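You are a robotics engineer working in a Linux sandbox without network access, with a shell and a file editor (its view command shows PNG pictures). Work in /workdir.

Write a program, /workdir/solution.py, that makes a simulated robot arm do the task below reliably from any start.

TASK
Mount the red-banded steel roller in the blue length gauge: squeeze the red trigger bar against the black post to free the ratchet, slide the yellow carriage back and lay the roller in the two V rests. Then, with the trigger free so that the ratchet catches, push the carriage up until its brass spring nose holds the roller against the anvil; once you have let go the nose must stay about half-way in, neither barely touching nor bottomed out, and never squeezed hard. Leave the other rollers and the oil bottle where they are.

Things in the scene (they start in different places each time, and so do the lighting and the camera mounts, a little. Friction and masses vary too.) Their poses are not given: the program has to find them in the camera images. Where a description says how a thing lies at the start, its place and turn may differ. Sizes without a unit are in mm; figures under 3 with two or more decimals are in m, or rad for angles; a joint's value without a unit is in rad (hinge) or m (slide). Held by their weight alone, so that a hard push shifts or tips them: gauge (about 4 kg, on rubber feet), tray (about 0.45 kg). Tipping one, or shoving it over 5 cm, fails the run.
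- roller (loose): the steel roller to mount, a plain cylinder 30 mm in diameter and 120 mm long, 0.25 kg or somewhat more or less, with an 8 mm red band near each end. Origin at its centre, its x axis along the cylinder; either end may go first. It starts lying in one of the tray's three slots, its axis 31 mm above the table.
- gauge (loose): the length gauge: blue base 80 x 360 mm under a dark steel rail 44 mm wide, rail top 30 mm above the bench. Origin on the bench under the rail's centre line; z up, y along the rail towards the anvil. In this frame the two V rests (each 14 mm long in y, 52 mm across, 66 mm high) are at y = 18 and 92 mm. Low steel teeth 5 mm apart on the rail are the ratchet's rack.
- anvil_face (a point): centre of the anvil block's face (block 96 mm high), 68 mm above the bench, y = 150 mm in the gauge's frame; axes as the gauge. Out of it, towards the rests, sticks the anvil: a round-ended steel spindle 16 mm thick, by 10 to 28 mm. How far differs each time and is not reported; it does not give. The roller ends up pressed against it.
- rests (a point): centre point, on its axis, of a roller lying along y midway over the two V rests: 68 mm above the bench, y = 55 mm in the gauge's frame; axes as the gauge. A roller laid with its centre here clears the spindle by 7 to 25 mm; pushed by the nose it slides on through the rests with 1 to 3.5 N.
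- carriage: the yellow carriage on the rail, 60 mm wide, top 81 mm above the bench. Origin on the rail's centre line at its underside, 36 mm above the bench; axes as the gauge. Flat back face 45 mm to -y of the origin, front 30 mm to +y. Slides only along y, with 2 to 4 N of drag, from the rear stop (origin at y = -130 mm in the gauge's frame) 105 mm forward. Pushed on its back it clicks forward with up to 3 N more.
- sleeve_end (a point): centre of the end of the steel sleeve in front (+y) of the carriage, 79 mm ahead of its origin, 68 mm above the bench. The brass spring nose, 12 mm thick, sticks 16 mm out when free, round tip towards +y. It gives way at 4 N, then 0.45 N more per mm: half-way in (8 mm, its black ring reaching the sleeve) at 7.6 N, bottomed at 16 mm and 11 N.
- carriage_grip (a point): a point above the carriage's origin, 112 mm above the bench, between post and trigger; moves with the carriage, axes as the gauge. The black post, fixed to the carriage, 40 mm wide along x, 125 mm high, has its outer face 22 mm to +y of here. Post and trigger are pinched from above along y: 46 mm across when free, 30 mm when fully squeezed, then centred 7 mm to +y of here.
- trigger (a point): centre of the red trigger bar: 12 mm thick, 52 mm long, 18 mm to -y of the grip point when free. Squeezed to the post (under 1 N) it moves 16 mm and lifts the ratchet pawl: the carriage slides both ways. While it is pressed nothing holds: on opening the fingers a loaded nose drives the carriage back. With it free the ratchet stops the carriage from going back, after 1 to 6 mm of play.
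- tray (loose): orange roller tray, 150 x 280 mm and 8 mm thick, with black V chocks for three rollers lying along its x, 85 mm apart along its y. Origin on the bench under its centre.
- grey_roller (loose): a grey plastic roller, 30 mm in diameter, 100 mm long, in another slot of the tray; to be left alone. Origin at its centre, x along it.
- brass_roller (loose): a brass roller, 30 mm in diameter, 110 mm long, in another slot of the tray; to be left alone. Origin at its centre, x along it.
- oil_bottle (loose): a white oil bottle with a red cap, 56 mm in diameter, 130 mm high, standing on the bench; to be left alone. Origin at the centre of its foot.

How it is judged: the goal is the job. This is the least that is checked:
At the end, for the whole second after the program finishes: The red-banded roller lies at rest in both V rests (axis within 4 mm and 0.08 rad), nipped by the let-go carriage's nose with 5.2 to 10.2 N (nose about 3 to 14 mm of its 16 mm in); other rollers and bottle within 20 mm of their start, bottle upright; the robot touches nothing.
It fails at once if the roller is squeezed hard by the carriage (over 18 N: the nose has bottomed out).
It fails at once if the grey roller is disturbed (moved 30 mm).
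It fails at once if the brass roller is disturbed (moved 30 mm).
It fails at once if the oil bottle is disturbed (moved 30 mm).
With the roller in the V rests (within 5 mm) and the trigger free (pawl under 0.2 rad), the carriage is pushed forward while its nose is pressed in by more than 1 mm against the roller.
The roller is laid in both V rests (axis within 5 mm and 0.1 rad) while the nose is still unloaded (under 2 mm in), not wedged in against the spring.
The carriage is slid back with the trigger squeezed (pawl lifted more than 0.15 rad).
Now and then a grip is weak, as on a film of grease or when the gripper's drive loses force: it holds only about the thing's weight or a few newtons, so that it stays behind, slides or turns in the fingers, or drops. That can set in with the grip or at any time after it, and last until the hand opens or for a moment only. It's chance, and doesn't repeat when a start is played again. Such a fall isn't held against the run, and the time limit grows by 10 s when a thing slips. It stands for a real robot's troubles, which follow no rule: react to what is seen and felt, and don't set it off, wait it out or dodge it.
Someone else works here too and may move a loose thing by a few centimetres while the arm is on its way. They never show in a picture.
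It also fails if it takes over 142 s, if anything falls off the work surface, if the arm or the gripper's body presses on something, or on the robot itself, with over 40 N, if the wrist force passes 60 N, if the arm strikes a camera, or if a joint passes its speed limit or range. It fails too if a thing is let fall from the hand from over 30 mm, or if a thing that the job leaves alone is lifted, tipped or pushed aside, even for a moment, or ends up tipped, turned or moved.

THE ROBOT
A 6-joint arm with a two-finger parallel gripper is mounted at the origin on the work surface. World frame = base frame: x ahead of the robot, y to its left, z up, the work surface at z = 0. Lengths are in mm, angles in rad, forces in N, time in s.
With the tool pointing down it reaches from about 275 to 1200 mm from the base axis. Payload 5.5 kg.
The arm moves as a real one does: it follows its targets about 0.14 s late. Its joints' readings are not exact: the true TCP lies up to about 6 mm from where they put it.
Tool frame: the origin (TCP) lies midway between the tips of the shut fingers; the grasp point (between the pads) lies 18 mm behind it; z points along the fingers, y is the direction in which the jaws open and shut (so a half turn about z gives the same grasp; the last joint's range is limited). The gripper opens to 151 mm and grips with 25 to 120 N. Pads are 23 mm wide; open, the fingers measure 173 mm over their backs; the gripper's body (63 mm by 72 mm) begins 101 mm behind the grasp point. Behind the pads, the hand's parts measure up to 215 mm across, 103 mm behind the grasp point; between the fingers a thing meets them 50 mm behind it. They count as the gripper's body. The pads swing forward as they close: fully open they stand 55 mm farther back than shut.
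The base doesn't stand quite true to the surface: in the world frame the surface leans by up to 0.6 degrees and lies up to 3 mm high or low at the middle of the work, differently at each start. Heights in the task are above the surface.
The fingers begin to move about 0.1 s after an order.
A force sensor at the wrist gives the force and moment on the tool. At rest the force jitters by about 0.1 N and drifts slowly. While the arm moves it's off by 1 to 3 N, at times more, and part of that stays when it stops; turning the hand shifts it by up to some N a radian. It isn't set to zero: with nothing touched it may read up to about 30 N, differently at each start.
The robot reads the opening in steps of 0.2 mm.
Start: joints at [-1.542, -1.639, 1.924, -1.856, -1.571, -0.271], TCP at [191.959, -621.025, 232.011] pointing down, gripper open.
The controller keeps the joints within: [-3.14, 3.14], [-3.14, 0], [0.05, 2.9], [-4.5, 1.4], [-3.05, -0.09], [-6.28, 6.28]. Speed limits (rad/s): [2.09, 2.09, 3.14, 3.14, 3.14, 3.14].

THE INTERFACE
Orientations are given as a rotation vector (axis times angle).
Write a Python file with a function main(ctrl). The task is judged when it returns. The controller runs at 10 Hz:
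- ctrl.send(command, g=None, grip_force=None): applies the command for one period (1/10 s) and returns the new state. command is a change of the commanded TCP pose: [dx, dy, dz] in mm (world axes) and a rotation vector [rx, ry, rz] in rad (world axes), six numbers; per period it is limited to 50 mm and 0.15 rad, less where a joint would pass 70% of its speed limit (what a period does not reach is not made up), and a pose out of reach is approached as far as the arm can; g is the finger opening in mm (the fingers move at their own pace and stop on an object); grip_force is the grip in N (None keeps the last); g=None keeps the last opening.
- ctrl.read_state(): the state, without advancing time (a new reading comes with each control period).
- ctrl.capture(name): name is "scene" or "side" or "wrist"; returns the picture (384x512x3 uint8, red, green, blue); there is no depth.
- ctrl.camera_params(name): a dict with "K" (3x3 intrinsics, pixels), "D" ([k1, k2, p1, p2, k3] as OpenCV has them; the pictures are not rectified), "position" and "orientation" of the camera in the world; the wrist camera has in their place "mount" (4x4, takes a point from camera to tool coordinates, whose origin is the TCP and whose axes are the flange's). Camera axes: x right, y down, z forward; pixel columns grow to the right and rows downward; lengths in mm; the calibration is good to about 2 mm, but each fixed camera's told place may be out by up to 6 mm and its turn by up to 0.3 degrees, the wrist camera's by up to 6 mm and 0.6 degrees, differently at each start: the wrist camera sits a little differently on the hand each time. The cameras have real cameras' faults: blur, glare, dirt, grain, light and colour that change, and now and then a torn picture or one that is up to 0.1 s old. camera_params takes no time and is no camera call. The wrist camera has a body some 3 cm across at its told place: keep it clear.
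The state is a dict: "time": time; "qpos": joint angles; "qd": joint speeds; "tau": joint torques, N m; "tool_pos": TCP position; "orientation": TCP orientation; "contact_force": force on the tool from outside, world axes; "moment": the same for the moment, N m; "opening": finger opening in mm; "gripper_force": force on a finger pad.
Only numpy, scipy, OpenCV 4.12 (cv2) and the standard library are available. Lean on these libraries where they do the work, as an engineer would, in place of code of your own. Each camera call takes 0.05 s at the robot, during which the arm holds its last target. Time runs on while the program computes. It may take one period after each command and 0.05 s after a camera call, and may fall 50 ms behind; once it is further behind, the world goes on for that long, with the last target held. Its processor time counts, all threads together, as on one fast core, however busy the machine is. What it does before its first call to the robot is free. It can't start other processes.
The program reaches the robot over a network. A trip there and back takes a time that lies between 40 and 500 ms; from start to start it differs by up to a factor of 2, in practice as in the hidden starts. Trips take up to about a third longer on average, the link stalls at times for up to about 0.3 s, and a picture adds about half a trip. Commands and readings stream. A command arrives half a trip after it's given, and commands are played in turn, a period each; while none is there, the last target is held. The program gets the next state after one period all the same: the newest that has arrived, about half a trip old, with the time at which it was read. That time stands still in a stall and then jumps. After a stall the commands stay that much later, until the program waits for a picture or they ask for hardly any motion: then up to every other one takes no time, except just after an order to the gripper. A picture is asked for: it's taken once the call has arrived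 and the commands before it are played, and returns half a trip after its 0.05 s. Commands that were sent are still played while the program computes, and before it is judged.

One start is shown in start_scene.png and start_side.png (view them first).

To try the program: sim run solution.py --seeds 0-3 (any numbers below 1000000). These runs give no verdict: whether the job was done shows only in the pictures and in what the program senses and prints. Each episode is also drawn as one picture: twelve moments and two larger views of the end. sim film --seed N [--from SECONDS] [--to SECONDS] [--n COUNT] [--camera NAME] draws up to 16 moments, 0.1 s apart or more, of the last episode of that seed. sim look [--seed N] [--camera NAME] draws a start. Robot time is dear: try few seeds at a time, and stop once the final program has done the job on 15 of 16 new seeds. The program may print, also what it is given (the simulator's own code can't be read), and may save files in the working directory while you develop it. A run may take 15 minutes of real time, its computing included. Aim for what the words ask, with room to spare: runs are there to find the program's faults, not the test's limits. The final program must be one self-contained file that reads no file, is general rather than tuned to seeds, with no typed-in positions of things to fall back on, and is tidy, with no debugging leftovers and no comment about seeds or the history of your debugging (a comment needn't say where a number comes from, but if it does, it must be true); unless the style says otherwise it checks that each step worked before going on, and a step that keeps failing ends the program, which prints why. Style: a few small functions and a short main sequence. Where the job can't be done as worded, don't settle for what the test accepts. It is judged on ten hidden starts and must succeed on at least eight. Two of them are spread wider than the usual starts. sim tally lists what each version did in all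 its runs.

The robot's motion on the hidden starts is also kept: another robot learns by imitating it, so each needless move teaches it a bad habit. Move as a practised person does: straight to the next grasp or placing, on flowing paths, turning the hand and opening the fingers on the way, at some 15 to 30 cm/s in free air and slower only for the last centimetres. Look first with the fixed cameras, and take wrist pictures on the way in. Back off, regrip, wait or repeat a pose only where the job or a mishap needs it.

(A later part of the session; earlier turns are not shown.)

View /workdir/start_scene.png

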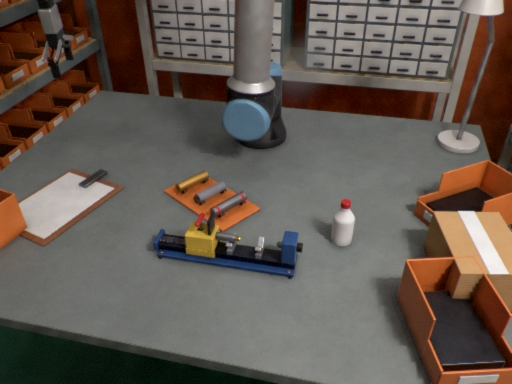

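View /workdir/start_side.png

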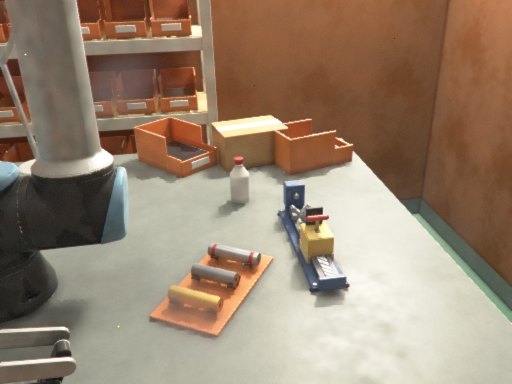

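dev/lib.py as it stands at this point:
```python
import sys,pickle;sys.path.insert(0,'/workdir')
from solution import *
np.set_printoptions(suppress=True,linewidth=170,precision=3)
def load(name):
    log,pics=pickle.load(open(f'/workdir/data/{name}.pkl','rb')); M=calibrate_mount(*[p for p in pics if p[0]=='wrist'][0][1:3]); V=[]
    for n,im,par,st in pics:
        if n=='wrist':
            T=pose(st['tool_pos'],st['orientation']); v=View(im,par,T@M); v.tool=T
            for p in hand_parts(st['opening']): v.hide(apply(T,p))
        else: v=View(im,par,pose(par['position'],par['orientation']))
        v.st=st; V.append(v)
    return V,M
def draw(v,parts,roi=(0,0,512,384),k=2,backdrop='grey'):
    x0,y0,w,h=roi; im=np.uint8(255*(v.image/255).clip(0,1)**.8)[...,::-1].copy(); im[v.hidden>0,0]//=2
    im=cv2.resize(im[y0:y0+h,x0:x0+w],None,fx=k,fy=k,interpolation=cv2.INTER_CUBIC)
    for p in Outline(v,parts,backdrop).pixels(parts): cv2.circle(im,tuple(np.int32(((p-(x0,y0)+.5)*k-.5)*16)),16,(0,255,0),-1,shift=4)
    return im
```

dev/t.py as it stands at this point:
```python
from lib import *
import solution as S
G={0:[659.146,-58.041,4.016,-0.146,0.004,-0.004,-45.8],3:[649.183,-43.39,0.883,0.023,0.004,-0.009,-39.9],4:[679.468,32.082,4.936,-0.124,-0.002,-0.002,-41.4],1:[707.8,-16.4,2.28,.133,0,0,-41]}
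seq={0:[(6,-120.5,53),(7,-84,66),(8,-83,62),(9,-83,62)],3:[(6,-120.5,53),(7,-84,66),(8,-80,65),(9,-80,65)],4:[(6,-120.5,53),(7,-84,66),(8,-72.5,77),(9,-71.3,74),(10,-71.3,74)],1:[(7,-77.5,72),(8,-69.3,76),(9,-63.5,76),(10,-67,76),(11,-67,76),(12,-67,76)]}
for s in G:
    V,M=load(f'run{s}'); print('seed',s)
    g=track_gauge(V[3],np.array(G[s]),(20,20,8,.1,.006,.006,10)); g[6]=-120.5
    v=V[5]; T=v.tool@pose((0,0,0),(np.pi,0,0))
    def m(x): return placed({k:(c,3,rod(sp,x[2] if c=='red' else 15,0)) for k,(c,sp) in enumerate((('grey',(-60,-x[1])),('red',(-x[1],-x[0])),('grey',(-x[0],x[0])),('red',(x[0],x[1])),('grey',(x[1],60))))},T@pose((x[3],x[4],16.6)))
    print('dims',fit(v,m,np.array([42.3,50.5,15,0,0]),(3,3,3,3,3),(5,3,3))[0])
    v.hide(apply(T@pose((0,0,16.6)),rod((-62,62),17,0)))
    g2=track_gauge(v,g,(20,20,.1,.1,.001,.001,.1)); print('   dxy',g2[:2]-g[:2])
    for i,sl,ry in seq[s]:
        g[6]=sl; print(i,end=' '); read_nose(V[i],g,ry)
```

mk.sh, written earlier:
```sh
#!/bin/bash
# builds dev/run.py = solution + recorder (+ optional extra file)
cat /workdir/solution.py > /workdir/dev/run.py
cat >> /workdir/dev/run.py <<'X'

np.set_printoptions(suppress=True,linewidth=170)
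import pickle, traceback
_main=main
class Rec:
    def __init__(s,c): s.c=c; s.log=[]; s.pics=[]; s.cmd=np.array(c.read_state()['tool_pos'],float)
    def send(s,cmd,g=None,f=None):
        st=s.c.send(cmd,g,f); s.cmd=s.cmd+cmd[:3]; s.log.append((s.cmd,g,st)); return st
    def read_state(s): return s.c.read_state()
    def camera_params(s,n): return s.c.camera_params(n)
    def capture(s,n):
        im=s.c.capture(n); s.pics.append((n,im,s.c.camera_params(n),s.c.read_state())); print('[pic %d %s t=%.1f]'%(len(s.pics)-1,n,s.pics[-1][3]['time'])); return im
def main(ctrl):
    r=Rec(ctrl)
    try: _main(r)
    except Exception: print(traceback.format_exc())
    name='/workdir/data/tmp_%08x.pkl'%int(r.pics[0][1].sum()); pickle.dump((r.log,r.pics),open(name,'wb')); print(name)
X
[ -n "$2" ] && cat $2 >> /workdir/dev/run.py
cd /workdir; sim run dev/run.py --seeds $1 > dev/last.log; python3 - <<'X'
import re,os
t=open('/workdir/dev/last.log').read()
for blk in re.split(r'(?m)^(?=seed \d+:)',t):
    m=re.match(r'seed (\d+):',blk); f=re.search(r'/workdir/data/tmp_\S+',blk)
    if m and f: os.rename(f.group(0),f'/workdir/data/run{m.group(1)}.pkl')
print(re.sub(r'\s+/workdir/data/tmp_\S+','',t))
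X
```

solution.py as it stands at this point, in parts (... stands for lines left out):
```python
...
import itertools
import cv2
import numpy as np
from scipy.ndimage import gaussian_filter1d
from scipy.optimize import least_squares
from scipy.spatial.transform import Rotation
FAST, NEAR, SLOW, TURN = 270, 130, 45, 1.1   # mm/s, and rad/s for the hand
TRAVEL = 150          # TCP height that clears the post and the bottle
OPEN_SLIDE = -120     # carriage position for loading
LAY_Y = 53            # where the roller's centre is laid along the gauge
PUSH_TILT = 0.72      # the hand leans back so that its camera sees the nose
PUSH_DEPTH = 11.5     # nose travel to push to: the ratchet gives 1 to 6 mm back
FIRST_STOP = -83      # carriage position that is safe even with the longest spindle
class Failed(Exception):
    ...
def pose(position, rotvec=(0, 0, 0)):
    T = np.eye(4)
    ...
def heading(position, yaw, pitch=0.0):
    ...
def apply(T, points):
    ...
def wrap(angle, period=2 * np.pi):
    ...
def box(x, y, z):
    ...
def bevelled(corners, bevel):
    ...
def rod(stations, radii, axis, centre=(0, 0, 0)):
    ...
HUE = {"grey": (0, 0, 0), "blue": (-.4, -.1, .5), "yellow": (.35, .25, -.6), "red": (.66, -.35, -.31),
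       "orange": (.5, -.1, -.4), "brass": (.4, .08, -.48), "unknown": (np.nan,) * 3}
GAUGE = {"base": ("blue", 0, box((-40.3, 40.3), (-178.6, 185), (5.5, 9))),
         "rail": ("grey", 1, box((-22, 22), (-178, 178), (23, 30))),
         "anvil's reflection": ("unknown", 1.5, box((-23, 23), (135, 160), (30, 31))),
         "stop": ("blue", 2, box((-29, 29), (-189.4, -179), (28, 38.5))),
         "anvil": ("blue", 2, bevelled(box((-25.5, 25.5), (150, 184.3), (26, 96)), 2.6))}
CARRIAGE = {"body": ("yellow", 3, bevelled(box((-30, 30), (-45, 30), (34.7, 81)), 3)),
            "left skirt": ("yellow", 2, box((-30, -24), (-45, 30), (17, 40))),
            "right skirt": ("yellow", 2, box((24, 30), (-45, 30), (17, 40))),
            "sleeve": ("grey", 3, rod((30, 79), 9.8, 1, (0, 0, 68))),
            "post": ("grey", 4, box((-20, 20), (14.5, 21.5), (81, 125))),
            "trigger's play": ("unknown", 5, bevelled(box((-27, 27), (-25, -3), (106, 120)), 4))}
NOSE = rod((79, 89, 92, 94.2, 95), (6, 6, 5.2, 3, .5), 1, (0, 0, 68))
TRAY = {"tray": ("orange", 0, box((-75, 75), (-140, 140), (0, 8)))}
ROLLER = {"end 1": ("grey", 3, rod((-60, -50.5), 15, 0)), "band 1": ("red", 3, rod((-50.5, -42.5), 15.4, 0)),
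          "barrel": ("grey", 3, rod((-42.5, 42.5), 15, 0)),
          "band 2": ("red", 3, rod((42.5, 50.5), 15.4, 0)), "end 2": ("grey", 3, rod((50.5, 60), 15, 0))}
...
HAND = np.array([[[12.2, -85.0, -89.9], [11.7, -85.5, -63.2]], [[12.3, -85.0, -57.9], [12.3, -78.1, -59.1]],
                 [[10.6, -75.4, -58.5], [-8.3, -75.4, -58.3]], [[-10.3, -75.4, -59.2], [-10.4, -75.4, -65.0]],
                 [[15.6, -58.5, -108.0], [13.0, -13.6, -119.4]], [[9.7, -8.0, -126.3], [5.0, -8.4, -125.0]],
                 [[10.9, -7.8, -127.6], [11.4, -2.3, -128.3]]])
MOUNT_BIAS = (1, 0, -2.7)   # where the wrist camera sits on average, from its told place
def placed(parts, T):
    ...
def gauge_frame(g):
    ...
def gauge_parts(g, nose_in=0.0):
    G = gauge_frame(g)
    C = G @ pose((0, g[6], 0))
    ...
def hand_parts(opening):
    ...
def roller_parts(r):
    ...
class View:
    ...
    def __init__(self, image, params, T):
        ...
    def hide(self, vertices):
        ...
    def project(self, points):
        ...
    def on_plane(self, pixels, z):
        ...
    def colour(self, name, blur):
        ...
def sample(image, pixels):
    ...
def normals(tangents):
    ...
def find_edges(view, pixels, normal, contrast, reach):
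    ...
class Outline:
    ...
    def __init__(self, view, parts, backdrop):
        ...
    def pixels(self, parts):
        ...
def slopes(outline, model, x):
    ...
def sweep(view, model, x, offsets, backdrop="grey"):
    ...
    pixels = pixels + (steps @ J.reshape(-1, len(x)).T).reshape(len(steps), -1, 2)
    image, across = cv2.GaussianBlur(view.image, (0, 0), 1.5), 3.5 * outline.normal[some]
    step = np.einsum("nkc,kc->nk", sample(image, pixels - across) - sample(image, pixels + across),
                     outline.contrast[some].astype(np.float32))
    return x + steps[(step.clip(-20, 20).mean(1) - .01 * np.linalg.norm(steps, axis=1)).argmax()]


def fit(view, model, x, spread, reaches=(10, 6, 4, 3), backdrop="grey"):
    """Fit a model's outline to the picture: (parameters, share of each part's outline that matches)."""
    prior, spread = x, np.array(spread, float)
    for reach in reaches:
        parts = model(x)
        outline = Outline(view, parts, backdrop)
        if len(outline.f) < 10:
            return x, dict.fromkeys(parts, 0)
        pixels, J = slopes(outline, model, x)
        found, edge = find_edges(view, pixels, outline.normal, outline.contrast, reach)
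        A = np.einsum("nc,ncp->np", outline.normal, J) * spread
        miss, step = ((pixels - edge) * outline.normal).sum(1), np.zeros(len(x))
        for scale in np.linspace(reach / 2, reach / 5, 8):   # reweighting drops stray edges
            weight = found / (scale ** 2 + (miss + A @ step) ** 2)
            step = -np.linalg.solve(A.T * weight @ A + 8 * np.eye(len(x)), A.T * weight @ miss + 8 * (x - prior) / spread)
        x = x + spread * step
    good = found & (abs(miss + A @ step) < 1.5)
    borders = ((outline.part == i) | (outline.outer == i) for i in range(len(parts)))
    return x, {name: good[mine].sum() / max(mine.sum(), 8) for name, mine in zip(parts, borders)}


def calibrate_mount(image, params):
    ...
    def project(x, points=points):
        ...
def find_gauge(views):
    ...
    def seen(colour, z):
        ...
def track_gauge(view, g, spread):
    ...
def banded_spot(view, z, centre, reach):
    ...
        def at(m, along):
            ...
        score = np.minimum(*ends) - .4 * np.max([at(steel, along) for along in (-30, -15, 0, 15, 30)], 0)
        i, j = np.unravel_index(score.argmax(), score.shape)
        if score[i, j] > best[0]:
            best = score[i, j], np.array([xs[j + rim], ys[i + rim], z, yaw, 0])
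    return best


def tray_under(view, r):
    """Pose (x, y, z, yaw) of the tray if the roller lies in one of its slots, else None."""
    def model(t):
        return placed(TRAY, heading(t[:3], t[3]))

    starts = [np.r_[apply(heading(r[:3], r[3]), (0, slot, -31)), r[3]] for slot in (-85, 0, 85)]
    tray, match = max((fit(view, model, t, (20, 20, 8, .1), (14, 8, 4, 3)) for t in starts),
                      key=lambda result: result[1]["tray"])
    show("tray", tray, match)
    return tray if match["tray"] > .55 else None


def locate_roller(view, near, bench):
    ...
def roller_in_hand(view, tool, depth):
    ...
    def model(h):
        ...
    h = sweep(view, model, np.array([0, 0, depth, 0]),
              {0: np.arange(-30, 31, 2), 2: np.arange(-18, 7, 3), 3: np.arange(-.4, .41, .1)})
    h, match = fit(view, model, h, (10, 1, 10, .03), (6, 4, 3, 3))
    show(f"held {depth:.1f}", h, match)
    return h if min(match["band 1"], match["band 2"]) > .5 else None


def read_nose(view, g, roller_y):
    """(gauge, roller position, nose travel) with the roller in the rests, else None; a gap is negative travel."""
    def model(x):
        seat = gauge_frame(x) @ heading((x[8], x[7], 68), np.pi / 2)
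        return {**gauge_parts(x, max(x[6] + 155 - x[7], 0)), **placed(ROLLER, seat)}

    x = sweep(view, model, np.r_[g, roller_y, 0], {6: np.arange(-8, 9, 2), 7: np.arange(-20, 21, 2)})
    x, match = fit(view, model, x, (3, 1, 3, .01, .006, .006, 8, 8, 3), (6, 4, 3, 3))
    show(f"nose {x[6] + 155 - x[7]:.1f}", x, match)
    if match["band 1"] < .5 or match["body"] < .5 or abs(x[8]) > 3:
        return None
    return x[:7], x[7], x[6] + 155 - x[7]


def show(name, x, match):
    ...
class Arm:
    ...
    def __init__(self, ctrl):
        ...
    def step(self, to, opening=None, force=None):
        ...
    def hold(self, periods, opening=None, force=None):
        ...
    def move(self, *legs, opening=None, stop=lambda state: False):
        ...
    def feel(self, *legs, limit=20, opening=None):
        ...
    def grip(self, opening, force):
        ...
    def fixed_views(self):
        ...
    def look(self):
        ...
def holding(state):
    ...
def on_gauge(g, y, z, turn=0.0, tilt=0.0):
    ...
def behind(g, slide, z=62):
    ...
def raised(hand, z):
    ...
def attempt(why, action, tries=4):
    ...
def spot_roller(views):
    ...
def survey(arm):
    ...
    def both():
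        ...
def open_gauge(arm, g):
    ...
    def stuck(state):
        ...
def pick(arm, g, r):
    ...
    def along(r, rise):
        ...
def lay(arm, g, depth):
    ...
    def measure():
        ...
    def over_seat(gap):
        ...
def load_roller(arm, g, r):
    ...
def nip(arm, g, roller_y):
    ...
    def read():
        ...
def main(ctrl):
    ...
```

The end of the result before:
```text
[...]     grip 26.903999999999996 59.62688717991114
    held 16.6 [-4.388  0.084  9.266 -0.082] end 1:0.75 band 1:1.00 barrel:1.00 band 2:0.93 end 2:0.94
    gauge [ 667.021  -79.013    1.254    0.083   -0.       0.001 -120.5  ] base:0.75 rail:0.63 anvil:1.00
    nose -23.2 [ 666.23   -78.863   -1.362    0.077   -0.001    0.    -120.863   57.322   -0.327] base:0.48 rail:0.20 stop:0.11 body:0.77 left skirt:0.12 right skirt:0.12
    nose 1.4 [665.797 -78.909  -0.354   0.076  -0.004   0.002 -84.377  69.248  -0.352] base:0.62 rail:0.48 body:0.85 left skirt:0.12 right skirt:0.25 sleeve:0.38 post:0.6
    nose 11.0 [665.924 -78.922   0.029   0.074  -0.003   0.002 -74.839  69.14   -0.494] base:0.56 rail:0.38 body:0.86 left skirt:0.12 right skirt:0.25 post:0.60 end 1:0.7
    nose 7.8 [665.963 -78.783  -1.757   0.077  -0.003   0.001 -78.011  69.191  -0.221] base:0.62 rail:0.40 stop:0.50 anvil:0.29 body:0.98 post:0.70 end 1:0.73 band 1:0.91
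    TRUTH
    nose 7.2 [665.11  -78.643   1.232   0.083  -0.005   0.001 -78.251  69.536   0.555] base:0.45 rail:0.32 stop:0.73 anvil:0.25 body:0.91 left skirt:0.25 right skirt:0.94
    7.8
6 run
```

```bash
cd /workdir; python3 - <<'E'
s=open('solution.py').read()
s=s.replace('''def fit(view, model, x, spread, reaches=(10, 6, 4, 3), backdrop="grey"):''','''def fit(view, model, x, spread, reaches=(10, 6, 4, 3), backdrop="grey", prior=None):''').replace("    prior, spread = x, np.array(spread, float)","    prior, spread = x if prior is None else prior, np.array(spread, float)")
a=s.index("def tray_under"); b=s.index("def read_nose")
s=s[:a]+'''def in_slot(view, spot, bench):
    """The roller's pose from the tray's outline, if it lies in a slot near `spot`; else None."""
    def frame(t):
        return heading((*spot[:2], bench), spot[3] + t[3]) @ pose(t[:3])

    def tray(t):
        return placed(TRAY, frame(t))

    across = np.add.outer((-85, 0, 85), np.arange(-8, 9, 4)).ravel()
    t = sweep(view, tray, np.zeros(4), {0: np.arange(-32, 33, 4), 1: across, 3: np.arange(-.15, .16, .03)})
    t, match = fit(view, tray, t, (20, 20, 8, .1), (14, 8, 4, 3))
    show("tray", t, match)
    if match["tray"] < .55:
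        return None
    r = np.r_[apply(frame(t), (-t[0], -85 * round(t[1] / 85), 31)), spot[3] + t[3], 0]
    x, match = fit(view, lambda x: placed(ROLLER, heading(r[:3], r[3]) @ pose((*x, 0))), np.zeros(2), (8, 1),
                   (6, 4, 3), "orange")
    show("slot", x, match)
    r[:3] = apply(heading(r[:3], r[3]), (*x, 0))
    return r if bands(match) > .5 and abs(x[1]) < 3 else None


def locate_roller(view, near, bench):
    """The loose roller as seen from above, and how far up the pads to take it; None if unseen."""
    score, spot = max((banded_spot(view, bench + z, near[:2], (110, 110)) for z in (15, 31, 50, 68)),
                      key=lambda spot: spot[0])
    print("spot", score, spot)
    if score < .1:
        return None
    r = in_slot(view, banded_spot(view, bench + 31, spot[:2], (20, 20))[1], bench)
    if r is not None:
        return r, 17
    r = sweep(view, roller_parts, spot, {0: np.arange(-6, 7, 2), 1: np.arange(-6, 7, 2), 3: np.arange(-.15, .16, .03)})
    r, match = fit(view, roller_parts, r, (10, 10, 15, .2, .03), (6, 4, 3, 3))
    show("loose", r, match)
    return (r, 10) if bands(match) > .4 else None


def bands(match):
    return min(match["band 1"], match["band 2"])


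def roller_in_hand(view, tool, depth):
    """(along, across, above the TCP, pitch) of the held roller; None if unclear."""
    def model(h):
        return placed(ROLLER, tool @ heading(h[:3], 0, h[3]))

    grasped = np.array([0, 0, depth, 0])
    h, match = fit(view, model, grasped, (3, 1, 3, .01), (5, 3, 3))
    show(f"held {depth:.1f}", h, match)
    if bands(match) < .6:
        h = sweep(view, model, grasped, {0: np.arange(-30, 31, 2), 2: np.arange(-18, 7, 3), 3: np.arange(-.6, .61, .1)})
        h, match = fit(view, model, h, (10, 1, 10, .1), (6, 4, 3, 3), prior=grasped)
        show(f"slipped {depth:.1f}", h, match)
    return h if bands(match) > .5 else None


'''+s[b:]
open('solution.py','w').write(s)
E
cat > dev/t.py <<'E'
from lib import *
for s in range(10):
    V,M=load(f'run{s}'); print('seed',s)
    v=V[4]; print(locate_roller(v,v.st['tool_pos'],2))
    v=V[5]; T=v.tool@pose((0,0,0),(np.pi,0,0)); roller_in_hand(v,T,16.6)
    roller_in_hand(v,T,22.6); roller_in_hand(v,T,28.6)
E
python3 dev/t.py | cut -c1-200
```

```text
seed 0
spot 0.39224416 [445.002 -97.499  33.      0.      0.   ]
tray [ 1.215 89.788  2.881  0.055] tray:0.80
slot [ 2.963 -0.049] end 1:0.52 band 1:0.85 barrel:0.55 band 2:0.87 end 2:0.47
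(array([447.697, -92.603,  35.881,   0.055,   0.   ]), 17)
held 16.6 [-1.319  0.13  16.19   0.001] end 1:0.75 band 1:0.95 barrel:0.96 band 2:0.98 end 2:0.94
held 22.6 [-0.756  0.361 17.578  0.006] end 1:0.75 band 1:0.89 barrel:0.92 band 2:0.98 end 2:0.94
held 28.6 [ 1.471  0.53  26.168  0.   ] barrel:0.64 band 2:0.84 end 2:0.89
slipped 28.6 [-0.471  0.26  17.844  0.016] end 1:0.75 band 1:0.89 barrel:0.92 band 2:0.98 end 2:0.94
seed 1
spot 0.36973545 [487.495  47.502  33.      0.262   0.   ]
tray [ 1.852  1.412  0.276 -0.063] tray:0.96
slot [ 2.033 -0.517] end 1:0.54 band 1:0.81 barrel:0.61 band 2:1.00 end 2:0.69
(array([489.311,  48.782,  33.276,   0.199,   0.   ]), 17)
held 16.6 [ 0.97   0.168 17.047 -0.001] end 1:1.00 band 1:1.00 barrel:1.00 band 2:1.00 end 2:1.00
held 22.6 [ 1.405  0.2   18.038  0.003] end 1:1.00 band 1:0.96 barrel:0.96 band 2:1.00 end 2:1.00
held 28.6 [ 0.534  0.08  27.32  -0.   ] band 2:0.13
slipped 28.6 [ 1.719  0.155 18.472  0.012] end 1:1.00 band 1:0.96 barrel:0.96 band 2:1.00 end 2:1.00
seed 2
spot 0.4117426 [495.002 212.497  33.      0.087   0.   ]
tray [  1.766 -83.556  -2.036   0.045] tray:0.96
slot [-0.123 -0.595] end 1:0.50 band 1:0.85 barrel:0.56 band 2:0.96 end 2:0.65
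(array([494.768, 213.322,  30.964,   0.132,   0.   ]), 17)
held 16.6 [-1.111  0.182 17.47   0.001] end 1:0.88 band 1:0.95 barrel:0.96 band 2:0.95 end 2:0.88
held 22.6 [-0.545  0.329 18.808  0.006] end 1:0.88 band 1:0.95 barrel:0.96 band 2:1.00 end 2:1.00
held 28.6 [ 1.334  0.679 25.909  0.001] band 1:0.05 barrel:0.68 band 2:0.93 end 2:0.89
slipped 28.6 [ 0.803  0.408 21.043  0.034] end 1:0.88 band 1:0.95 barrel:0.96 band 2:0.95 end 2:0.89
seed 3
spot 0.44485384 [497.492  87.494  33.      0.      0.   ]
tray [-1.62   2.437 -3.482 -0.129] tray:0.97
slot [-0.827 -1.095] end 1:0.54 band 1:0.89 barrel:0.54 band 2:0.97 end 2:0.90
(array([496.845,  88.932,  29.518,  -0.129,   0.   ]), 17)
held 16.6 [-0.35   0.131 16.274  0.002] end 1:0.88 band 1:0.95 barrel:0.96 band 2:0.98 end 2:0.94
held 22.6 [ 0.164  0.316 17.572  0.006] end 1:0.88 band 1:0.90 barrel:0.92 band 2:0.98 end 2:0.94
held 28.6 [ 2.027  0.723 25.516  0.   ] end 1:0.12 band 1:0.16 barrel:0.68 band 2:0.96 end 2:0.89
slipped 28.6 [ 1.18   0.336 19.267  0.031] end 1:0.88 band 1:0.95 barrel:0.96 band 2:0.98 end 2:0.94
seed 4
spot 0.46708807 [472.492 117.495  33.      2.967   0.   ]
tray [-2.818 84.815  3.088  0.053] tray:0.96
slot [-1.645 -0.432] end 1:0.87 band 1:0.93 barrel:0.80 band 2:0.85 end 2:0.56
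(array([474.2  , 117.909,  36.088,   3.02 ,   0.   ]), 17)
held 16.6 [ 0.457 -0.004 17.206 -0.001] end 1:0.75 band 1:0.95 barrel:0.96 band 2:1.00 end 2:1.00
held 22.6 [ 0.876  0.108 18.297  0.004] end 1:0.75 band 1:0.95 barrel:0.96 band 2:1.00 end 2:1.00
held 28.6 [ 2.446  0.381 25.285  0.   ] band 1:0.16 barrel:0.67 band 2:0.98 end 2:0.94
slipped 28.6 [ 1.404  0.079 19.15   0.018] end 1:0.75 band 1:0.95 barrel:0.96 band 2:0.98 end 2:0.94
seed 5
spot 0.46684822 [440.001  47.503  33.      2.88    0.   ]
tray [-4.577 -0.47  -0.565  0.072] tray:0.95
slot [-0.101  0.345] end 1:0.58 band 1:0.90 barrel:0.62 band 2:0.85 end 2:0.54
(array([440.123,  47.606,  32.435,   2.952,   0.   ]), 17)
held 16.6 [-0.38  -0.713 14.668  0.003] end 1:0.75 band 1:0.65 barrel:0.87 band 2:0.78 end 2:0.88
held 22.6 [ 1.175 -0.95  22.317  0.   ] barrel:0.61 band 2:0.84 end 2:0.88
slipped 22.6 [ 2.996 -0.889 20.668  0.08 ] end 1:0.75 band 1:0.56 barrel:0.83 band 2:0.86 end 2:0.88
held 28.6 [ 2.362 -0.441 27.467 -0.001] barrel:0.62 band 2:0.80 end 2:0.83
slipped 28.6 [ 3.693 -0.747 22.5    0.088] end 1:0.50 band 1:0.56 barrel:0.88 band 2:0.93 end 2:0.89
seed 6
spot 0.34370977 [422.499 112.5    33.      0.436   0.   ]
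tray [  6.881 -85.455   2.26   -0.09 ] tray:0.97
slot [2.517 0.314] end 1:0.38 band 1:0.82 barrel:0.65 band 2:0.97 end 2:0.38
(array([424.914, 113.221,  35.26 ,   0.346,   0.   ]), 17)
held 16.6 [-0.258 -0.499 17.283  0.001] end 1:0.88 band 1:0.90 barrel:0.92 band 2:0.98 end 2:0.94
held 22.6 [ 0.274 -0.344 18.7    0.005] end 1:0.88 band 1:0.90 barrel:0.92 band 2:0.95 end 2:0.89
held 28.6 [ 1.932  0.057 25.642  0.   ] band 1:0.05 barrel:0.68 band 2:0.98 end 2:0.94
slipped 28.6 [ 1.516 -0.204 20.708  0.035] end 1:0.88 band 1:0.90 barrel:0.92 band 2:0.98 end 2:0.94
seed 7
spot 0.56435066 [507.491   2.505  33.      2.967   0.   ]
tray [ 1.135  0.864 -1.204  0.009] tray:0.96
slot [-0.566  1.101] end 1:1.00 band 1:1.00 barrel:0.57 band 2:0.96 end 2:0.59
(array([507.725,   0.473,  31.796,   2.976,   0.   ]), 17)
held 16.6 [-1.354 -0.021 17.721  0.001] end 1:1.00 band 1:0.95 barrel:0.96 band 2:0.98 end 2:0.94
held 22.6 [-0.885  0.124 18.839  0.006] end 1:1.00 band 1:0.96 barrel:0.96 band 2:0.98 end 2:0.94
held 28.6 [ 0.853  0.489 26.081  0.001] band 1:0.14 barrel:0.63 band 2:0.98 end 2:0.94
slipped 28.6 [ 0.453  0.223 21.241  0.035] end 1:1.00 band 1:0.95 barrel:0.96 band 2:0.98 end 2:0.94
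seed 8
spot 0.43412748 [537.489  27.503  33.      3.054   0.   ]
tray [-5.417 -1.551 -0.015  0.125] tray:0.96
slot [-1.722 -1.271] end 1:0.52 band 1:0.93 barrel:0.59 band 2:0.85 end 2:0.50
(array([539.104,  30.388,  32.985,   3.179,   0.   ]), 17)
held 16.6 [-1.063  0.299 17.265 -0.001] end 1:0.88 band 1:0.77 barrel:0.77 band 2:0.50 end 2:0.65
slipped 16.6 [-3.85   0.522 12.314 -0.06 ] end 1:0.75 band 1:0.80 barrel:0.84 band 2:0.62 end 2:0.81
held 22.6 [-0.089  0.771 19.566  0.002] end 1:0.62 band 1:0.62 barrel:0.84 band 2:0.53 end 2:0.59
slipped 22.6 [-2.213  0.51  15.143 -0.028] end 1:0.75 band 1:0.70 barrel:0.75 band 2:0.51 end 2:0.69
held 28.6 [ 1.629  1.136 27.474 -0.001] band 1:0.10 barrel:0.52 band 2:0.62 end 2:0.72
slipped 28.6 [ 0.449 -0.077 19.859  0.021] end 1:1.00 band 1:0.86 barrel:0.77 band 2:0.47 end 2:0.53
seed 9
spot 0.40512693 [514.996  -2.512  33.      0.262   0.   ]
tray [ 3.063 81.681 -0.166  0.076] tray:0.96
slot [ 1.165 -0.495] end 1:0.52 band 1:0.81 barrel:0.85 band 2:0.90 end 2:0.65
(array([517.359,  -5.725,  32.834,   0.338,   0.   ]), 17)
held 16.6 [-0.515  0.157 16.995  0.   ] end 1:0.75 band 1:0.94 barrel:0.96 band 2:0.98 end 2:0.94
held 22.6 [-0.01   0.314 18.24   0.005] end 1:0.75 band 1:0.95 barrel:0.96 band 2:0.98 end 2:0.94
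held 28.6 [ 1.748  0.811 25.329  0.001] end 1:0.12 band 1:0.22 barrel:0.68 band 2:0.96 end 2:0.89
slipped 28.6 [ 0.587  0.285 19.059  0.021] end 1:0.75 band 1:0.95 barrel:0.96 band 2:0.95 end 2:0.89
```

```bash
cd /workdir; sed -i 's/if bands(match) < .6:/if bands(match) < .45:/; s/(10, 1, 10, .1), (6, 4, 3, 3), prior/(10, 1, 10, .06), (6, 4, 3, 3), prior/; s/return h if bands(match) > .5 else None/return h if bands(match) >= .45 else None/' solution.py; dev/mk.sh 10-17 | cut -c1-130 | grep -v -e 'pic ' -e drawn -e ^....fixed -e ^....spot -e ^....tray -e printed
```

```text
seed 10: ran (31.49 s, 0.47 s of it while the program computed)
  peaks (forces smoothed over 0.04 s; joint_speed as a share of its limit): {'wrist_N': 13.37, 'joint_speed': 0.41}
    gauge [606.176 -48.541   3.285  -0.106   0.001  -0.001 -47.041] base:0.68 rail:0.63 stop:0.97 anvil:0.70 body:0.93 right skirt
    pinch 26.549999999999997 15.65732717514038
    slot [-0.844  0.289] end 1:0.65 band 1:0.97 barrel:0.80 band 2:0.85 end 2:0.60
    grip 26.903999999999996 59.42993849515915
    held 16.6 [-0.635  0.403 16.439  0.001] end 1:1.00 band 1:0.96 barrel:0.96 band 2:0.98 end 2:0.94
    gauge [ 606.634  -50.265    3.282   -0.104    0.001   -0.001 -120.5  ] base:0.94 rail:0.50 anvil:1.00
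    nose -17.3 [ 605.628  -50.121    0.23    -0.108    0.001   -0.001 -119.281   53.008   -0.165] base:0.75 rail:0.71 stop:0.69 bo
    nose 2.0 [605.35  -49.948   0.638  -0.109  -0.002  -0.    -84.29   68.673   0.208] base:0.72 rail:0.56 stop:0.88 body:0.89 lef
    nose 11.1 [605.392 -49.79    0.787  -0.109  -0.002  -0.001 -75.478  68.456   0.12 ] base:0.74 rail:0.66 stop:1.00 body:0.88 le
    nose 8.6 [605.665 -50.069  -0.445  -0.109   0.001   0.    -77.947  68.497   0.519] base:0.77 rail:0.63 stop:0.75 anvil:0.57 bo
    (array([605.66465486, -50.06886791,  -0.4447106 ,  -0.10901678,   0.00064176,   0.00005512, -77.94720591]), np.float64(68.4965
seed 11: ran (40.32 s, 0.81 s of it while the program computed)
  peaks (forces smoothed over 0.04 s; joint_speed as a share of its limit): {'wrist_N': 14.58, 'joint_speed': 0.39}
    gauge [641.731 -78.498   2.154  -0.142  -0.001  -0.001 -47.305] base:0.66 rail:0.56 stop:0.63 anvil:0.72 body:0.93 right skirt
    pinch 26.549999999999997 15.820254385471344
    slot [-0.288  0.011] end 1:0.71 band 1:0.96 barrel:0.56 band 2:0.77 end 2:0.62
    grip 26.903999999999996 59.40781954675913
    LOST
    slot [-0.261 -0.092] end 1:0.65 band 1:0.96 barrel:0.56 band 2:0.73 end 2:0.54
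    grip 26.903999999999996 59.42200105637312
    held 16.6 [-0.761 -0.021 16.913  0.001] end 1:0.88 band 1:0.95 barrel:0.96 band 2:0.98 end 2:0.94
    gauge [ 642.321  -78.897    2.149   -0.142   -0.001   -0.001 -120.5  ] base:0.86 rail:0.56 anvil:1.00
    nose -19.0 [ 641.352  -78.701   -0.924   -0.147   -0.001   -0.004 -121.278   52.712    0.436] base:0.83 rail:0.73 stop:1.00 an
    nose 6.2 [640.936 -78.575  -0.882  -0.147  -0.002  -0.004 -84.775  64.047  -0.135] base:0.81 rail:0.65 stop:0.62 body:0.92 lef
    nose 8.6 [641.256 -78.732  -2.031  -0.148  -0.001  -0.005 -82.658  63.758   0.128] base:0.80 rail:0.61 stop:0.50 anvil:0.69 bo
    (array([641.25642416, -78.73185571,  -2.03084464,  -0.14760931,  -0.00102306,  -0.00477424, -82.65771007]), np.float64(63.7584
seed 12: ran (28.09 s, 0.49 s of it while the program computed)
  peaks (forces smoothed over 0.04 s; joint_speed as a share of its limit): {'wrist_N': 15.71, 'joint_speed': 0.4}
    gauge [667.327  50.913   7.123  -0.098  -0.     -0.002 -28.779] base:0.82 rail:0.78 stop:0.63 anvil:0.73 body:0.93 right skirt
    pinch 26.549999999999997 15.873176157474518
    slot [-0.044 -0.192] end 1:0.81 band 1:0.90 barrel:0.56 band 2:0.96 end 2:0.63
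    grip 26.903999999999996 59.52930573374033
    held 16.6 [-1.705  0.085 15.126  0.003] end 1:0.75 band 1:0.84 barrel:0.92 band 2:1.00 end 2:1.00
    gauge [ 667.441   51.962    7.119   -0.097   -0.      -0.002 -120.5  ] base:0.87 rail:0.62 anvil:0.93
    nose -20.2 [ 666.79    50.632    3.971   -0.103    0.002   -0.01  -121.341   53.872   -0.205] base:0.81 rail:0.80 stop:0.55 bo
    nose 6.3 [666.388  50.745   4.862  -0.102  -0.003  -0.017 -85.198  63.532   0.081] base:0.67 rail:0.52 stop:0.50 body:0.93 lef
    nose 8.8 [666.965  50.705   3.394  -0.103   0.001  -0.014 -82.18   64.068  -0.29 ] base:0.74 rail:0.67 stop:0.50 anvil:1.00 bo
    (array([666.96515939,  50.7050322 ,   3.39383025,  -0.10252237,   0.00117695,  -0.0137601 , -82.17957958]), np.float64(64.0682
seed 13: ran (30.19 s, 0.47 s of it while the program computed)
  peaks (forces smoothed over 0.04 s; joint_speed as a share of its limit): {'wrist_N': 12.97, 'joint_speed': 0.45}; upsets: ['gau
    gauge [657.77  -78.02    1.516  -0.071   0.     -0.001 -29.655] base:0.69 rail:0.51 stop:0.79 anvil:0.74 body:0.92 right skirt
    pinch 26.549999999999997 15.844628512859344
    slot [-1.325  0.59 ] end 1:0.69 band 1:0.90 barrel:0.55 band 2:0.88 end 2:0.54
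    grip 27.080999999999996 59.519548527896404
    held 16.6 [-1.13   0.227 16.7    0.001] end 1:0.75 band 1:0.94 barrel:0.96 band 2:1.00 end 2:1.00
    gauge [ 657.346  -78.621    1.519   -0.072    0.      -0.001 -120.5  ] base:0.92 rail:0.68 anvil:1.00
    nose -18.2 [ 656.271  -78.608    1.988   -0.075    0.002   -0.002 -120.148   53.039    0.118] base:0.51 rail:0.22 body:0.91 le
    nose 2.8 [655.708 -78.574   1.456  -0.075   0.004   0.    -84.082  68.165   0.132] base:0.64 rail:0.19 stop:0.12 body:0.87 rig
    nose 8.7 [656.099 -78.429   2.589  -0.075   0.003  -0.001 -79.504  66.753  -0.   ] base:0.54 rail:0.18 stop:0.62 anvil:0.53 bo
    (array([656.09850111, -78.42911863,   2.58850941,  -0.07547229,   0.00300581,  -0.00059758, -79.50360451]), np.float64(66.7525
seed 14: ran (30.81 s, 0.47 s of it while the program computed)
  peaks (forces smoothed over 0.04 s; joint_speed as a share of its limit): {'wrist_N': 14.64, 'joint_speed': 0.39}
    gauge [617.999  70.207   4.857   0.105  -0.001   0.    -51.268] base:0.76 rail:0.80 stop:0.67 anvil:0.84 body:0.95 right skirt
    pinch 26.549999999999997 15.851666629314423
    slot [ 0.04  -0.136] end 1:0.84 band 1:0.90 barrel:0.71 band 2:0.88 end 2:0.52
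    grip 26.903999999999996 59.548426419496536
    held 16.6 [-1.696 -0.005 14.752  0.003] end 1:0.75 band 1:0.94 barrel:0.96 band 2:0.98 end 2:0.94
    gauge [ 617.768   71.167    4.85     0.107   -0.001   -0.    -120.5  ] base:0.78 rail:0.14 anvil:1.00
    nose -20.6 [ 616.727   70.736    2.139    0.103    0.001   -0.004 -122.478   53.108    0.707] base:0.80 rail:0.71 stop:1.00 bo
    nose 6.4 [616.431  71.038   1.426   0.105   0.001  -0.008 -84.248  64.397   0.154] base:0.65 rail:0.27 stop:0.62 body:0.85 lef
    nose 9.0 [616.939  70.8     1.514   0.103   0.     -0.006 -82.49   63.547   0.131] base:0.65 rail:0.42 stop:0.50 anvil:0.53 bo
    (array([616.93918837,  70.79995783,   1.51423469,   0.10312788,   0.00025866,  -0.0057211 , -82.49018229]), np.float64(63.5466
seed 15: ran (43.18 s, 0.86 s of it while the program computed)
  peaks (forces smoothed over 0.04 s; joint_speed as a share of its limit): {'wrist_N': 15.23, 'joint_speed': 0.47}
    gauge [619.384 171.104   3.376  -0.139   0.002  -0.002 -34.199] base:0.82 rail:0.87 stop:0.61 anvil:0.96 body:0.97 right skirt
    pinch 26.373 15.09013295173645
    slot [0.731 0.245] end 1:0.84 band 1:0.87 barrel:0.78 band 2:0.85 end 2:0.50
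    grip 26.903999999999996 59.280752800405025
    LOST
    slot [0.65  0.393] end 1:0.84 band 1:0.87 barrel:0.81 band 2:0.85 end 2:0.52
    grip 26.903999999999996 59.30413506925106
    held 16.5 [-1.513  0.285 15.588  0.002] end 1:1.00 band 1:0.96 barrel:0.96 band 2:1.00 end 2:1.00
    gauge [ 617.48   170.162    3.368   -0.14     0.002   -0.002 -120.5  ] base:0.89 rail:0.30 anvil:1.00
    nose -17.4 [ 616.92   169.638   -0.119   -0.141    0.005   -0.003 -119.466   52.963    0.016] base:0.76 rail:0.76 stop:1.00 bo
    nose 1.6 [617.196 169.743  -0.031  -0.139   0.003  -0.007 -84.311  69.06    0.045] base:0.73 rail:0.62 stop:0.88 body:0.86 lef
    nose 11.1 [617.216 169.755  -0.049  -0.139   0.004  -0.006 -74.746  69.157  -0.026] base:0.71 rail:0.60 stop:1.00 body:0.88 le
    nose 7.9 [617.161 169.849  -0.784  -0.141   0.005  -0.004 -78.076  68.979   0.356] base:0.71 rail:0.64 stop:1.00 anvil:0.76 bo
    (array([617.16141749, 169.84933205,  -0.78387469,  -0.14052365,   0.00499388,  -0.00421987, -78.07631406]), np.float64(68.9790
seed 16: ran (31.65 s, 0.68 s of it while the program computed)
  peaks (forces smoothed over 0.04 s; joint_speed as a share of its limit): {'wrist_N': 15.08, 'joint_speed': 0.35}; upsets: ['gau
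    gauge [682.959 -87.336   8.612  -0.047  -0.002  -0.001 -42.769] base:0.70 rail:0.61 stop:0.66 anvil:0.78 body:0.93 right skirt
    pinch 26.549999999999997 15.93115746974945
    slot [-1.279 -0.682] end 1:0.78 band 1:0.97 barrel:0.57 band 2:0.84 end 2:0.48
    grip 26.903999999999996 59.556822292506695
    held 16.6 [-0.953  0.064 15.866  0.002] end 1:1.00 band 1:0.95 barrel:0.96 band 2:0.95 end 2:0.88
    gauge [ 683.299  -85.959    8.605   -0.047   -0.002   -0.001 -120.5  ] base:0.86 rail:0.45 anvil:1.00
    nose -20.5 [ 682.854  -86.334    4.301   -0.051   -0.001   -0.005 -122.026   53.474   -0.032] base:0.79 rail:0.76 stop:1.00 an
    nose -0.9 [682.355 -86.049   4.536  -0.051  -0.005  -0.009 -84.327  71.548   0.018] base:0.76 rail:0.64 stop:0.62 body:0.91 le
    nose 9.0 [682.299 -86.25    4.711  -0.051  -0.004  -0.009 -73.386  72.618  -0.085] base:0.77 rail:0.62 stop:1.00 body:0.90 lef
    nose 10.5 [682.793 -86.379   3.746  -0.051  -0.001  -0.007 -72.25   72.231   0.381] base:0.78 rail:0.62 stop:0.62 anvil:0.76 b
    (array([682.79291656, -86.37871461,   3.74596439,  -0.05108706,  -0.00093938,  -0.00747705, -72.25003213]), np.float64(72.2305
seed 17: stopped at 20.70 s: the force at the wrist passed 60 N (20.7 s, 0.49 s of it while the program computed)
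  peaks (forces smoothed over 0.04 s; joint_speed as a share of its limit): {'wrist_N': 60.05, 'joint_speed': 0.24}
    gauge [699.312 -23.249   0.861  -0.044  -0.      0.    -44.964] base:0.47 rail:0.45 stop:0.82 anvil:0.53 body:0.75 right skirt
    pinch 26.549999999999997 15.53963452577591
    slot [ 1.327 -0.539] end 1:0.62 band 1:0.85 barrel:0.65 band 2:0.97 end 2:0.53
    grip 26.726999999999997 59.65863425284624
    held 16.6 [-1.438  0.406 14.085  0.003] end 1:0.88 band 1:0.95 barrel:0.96 band 2:1.00 end 2:1.00
    gauge [ 703.184  -24.104    0.857   -0.035   -0.       0.    -120.5  ] base:0.68 anvil:0.96
8 run
```

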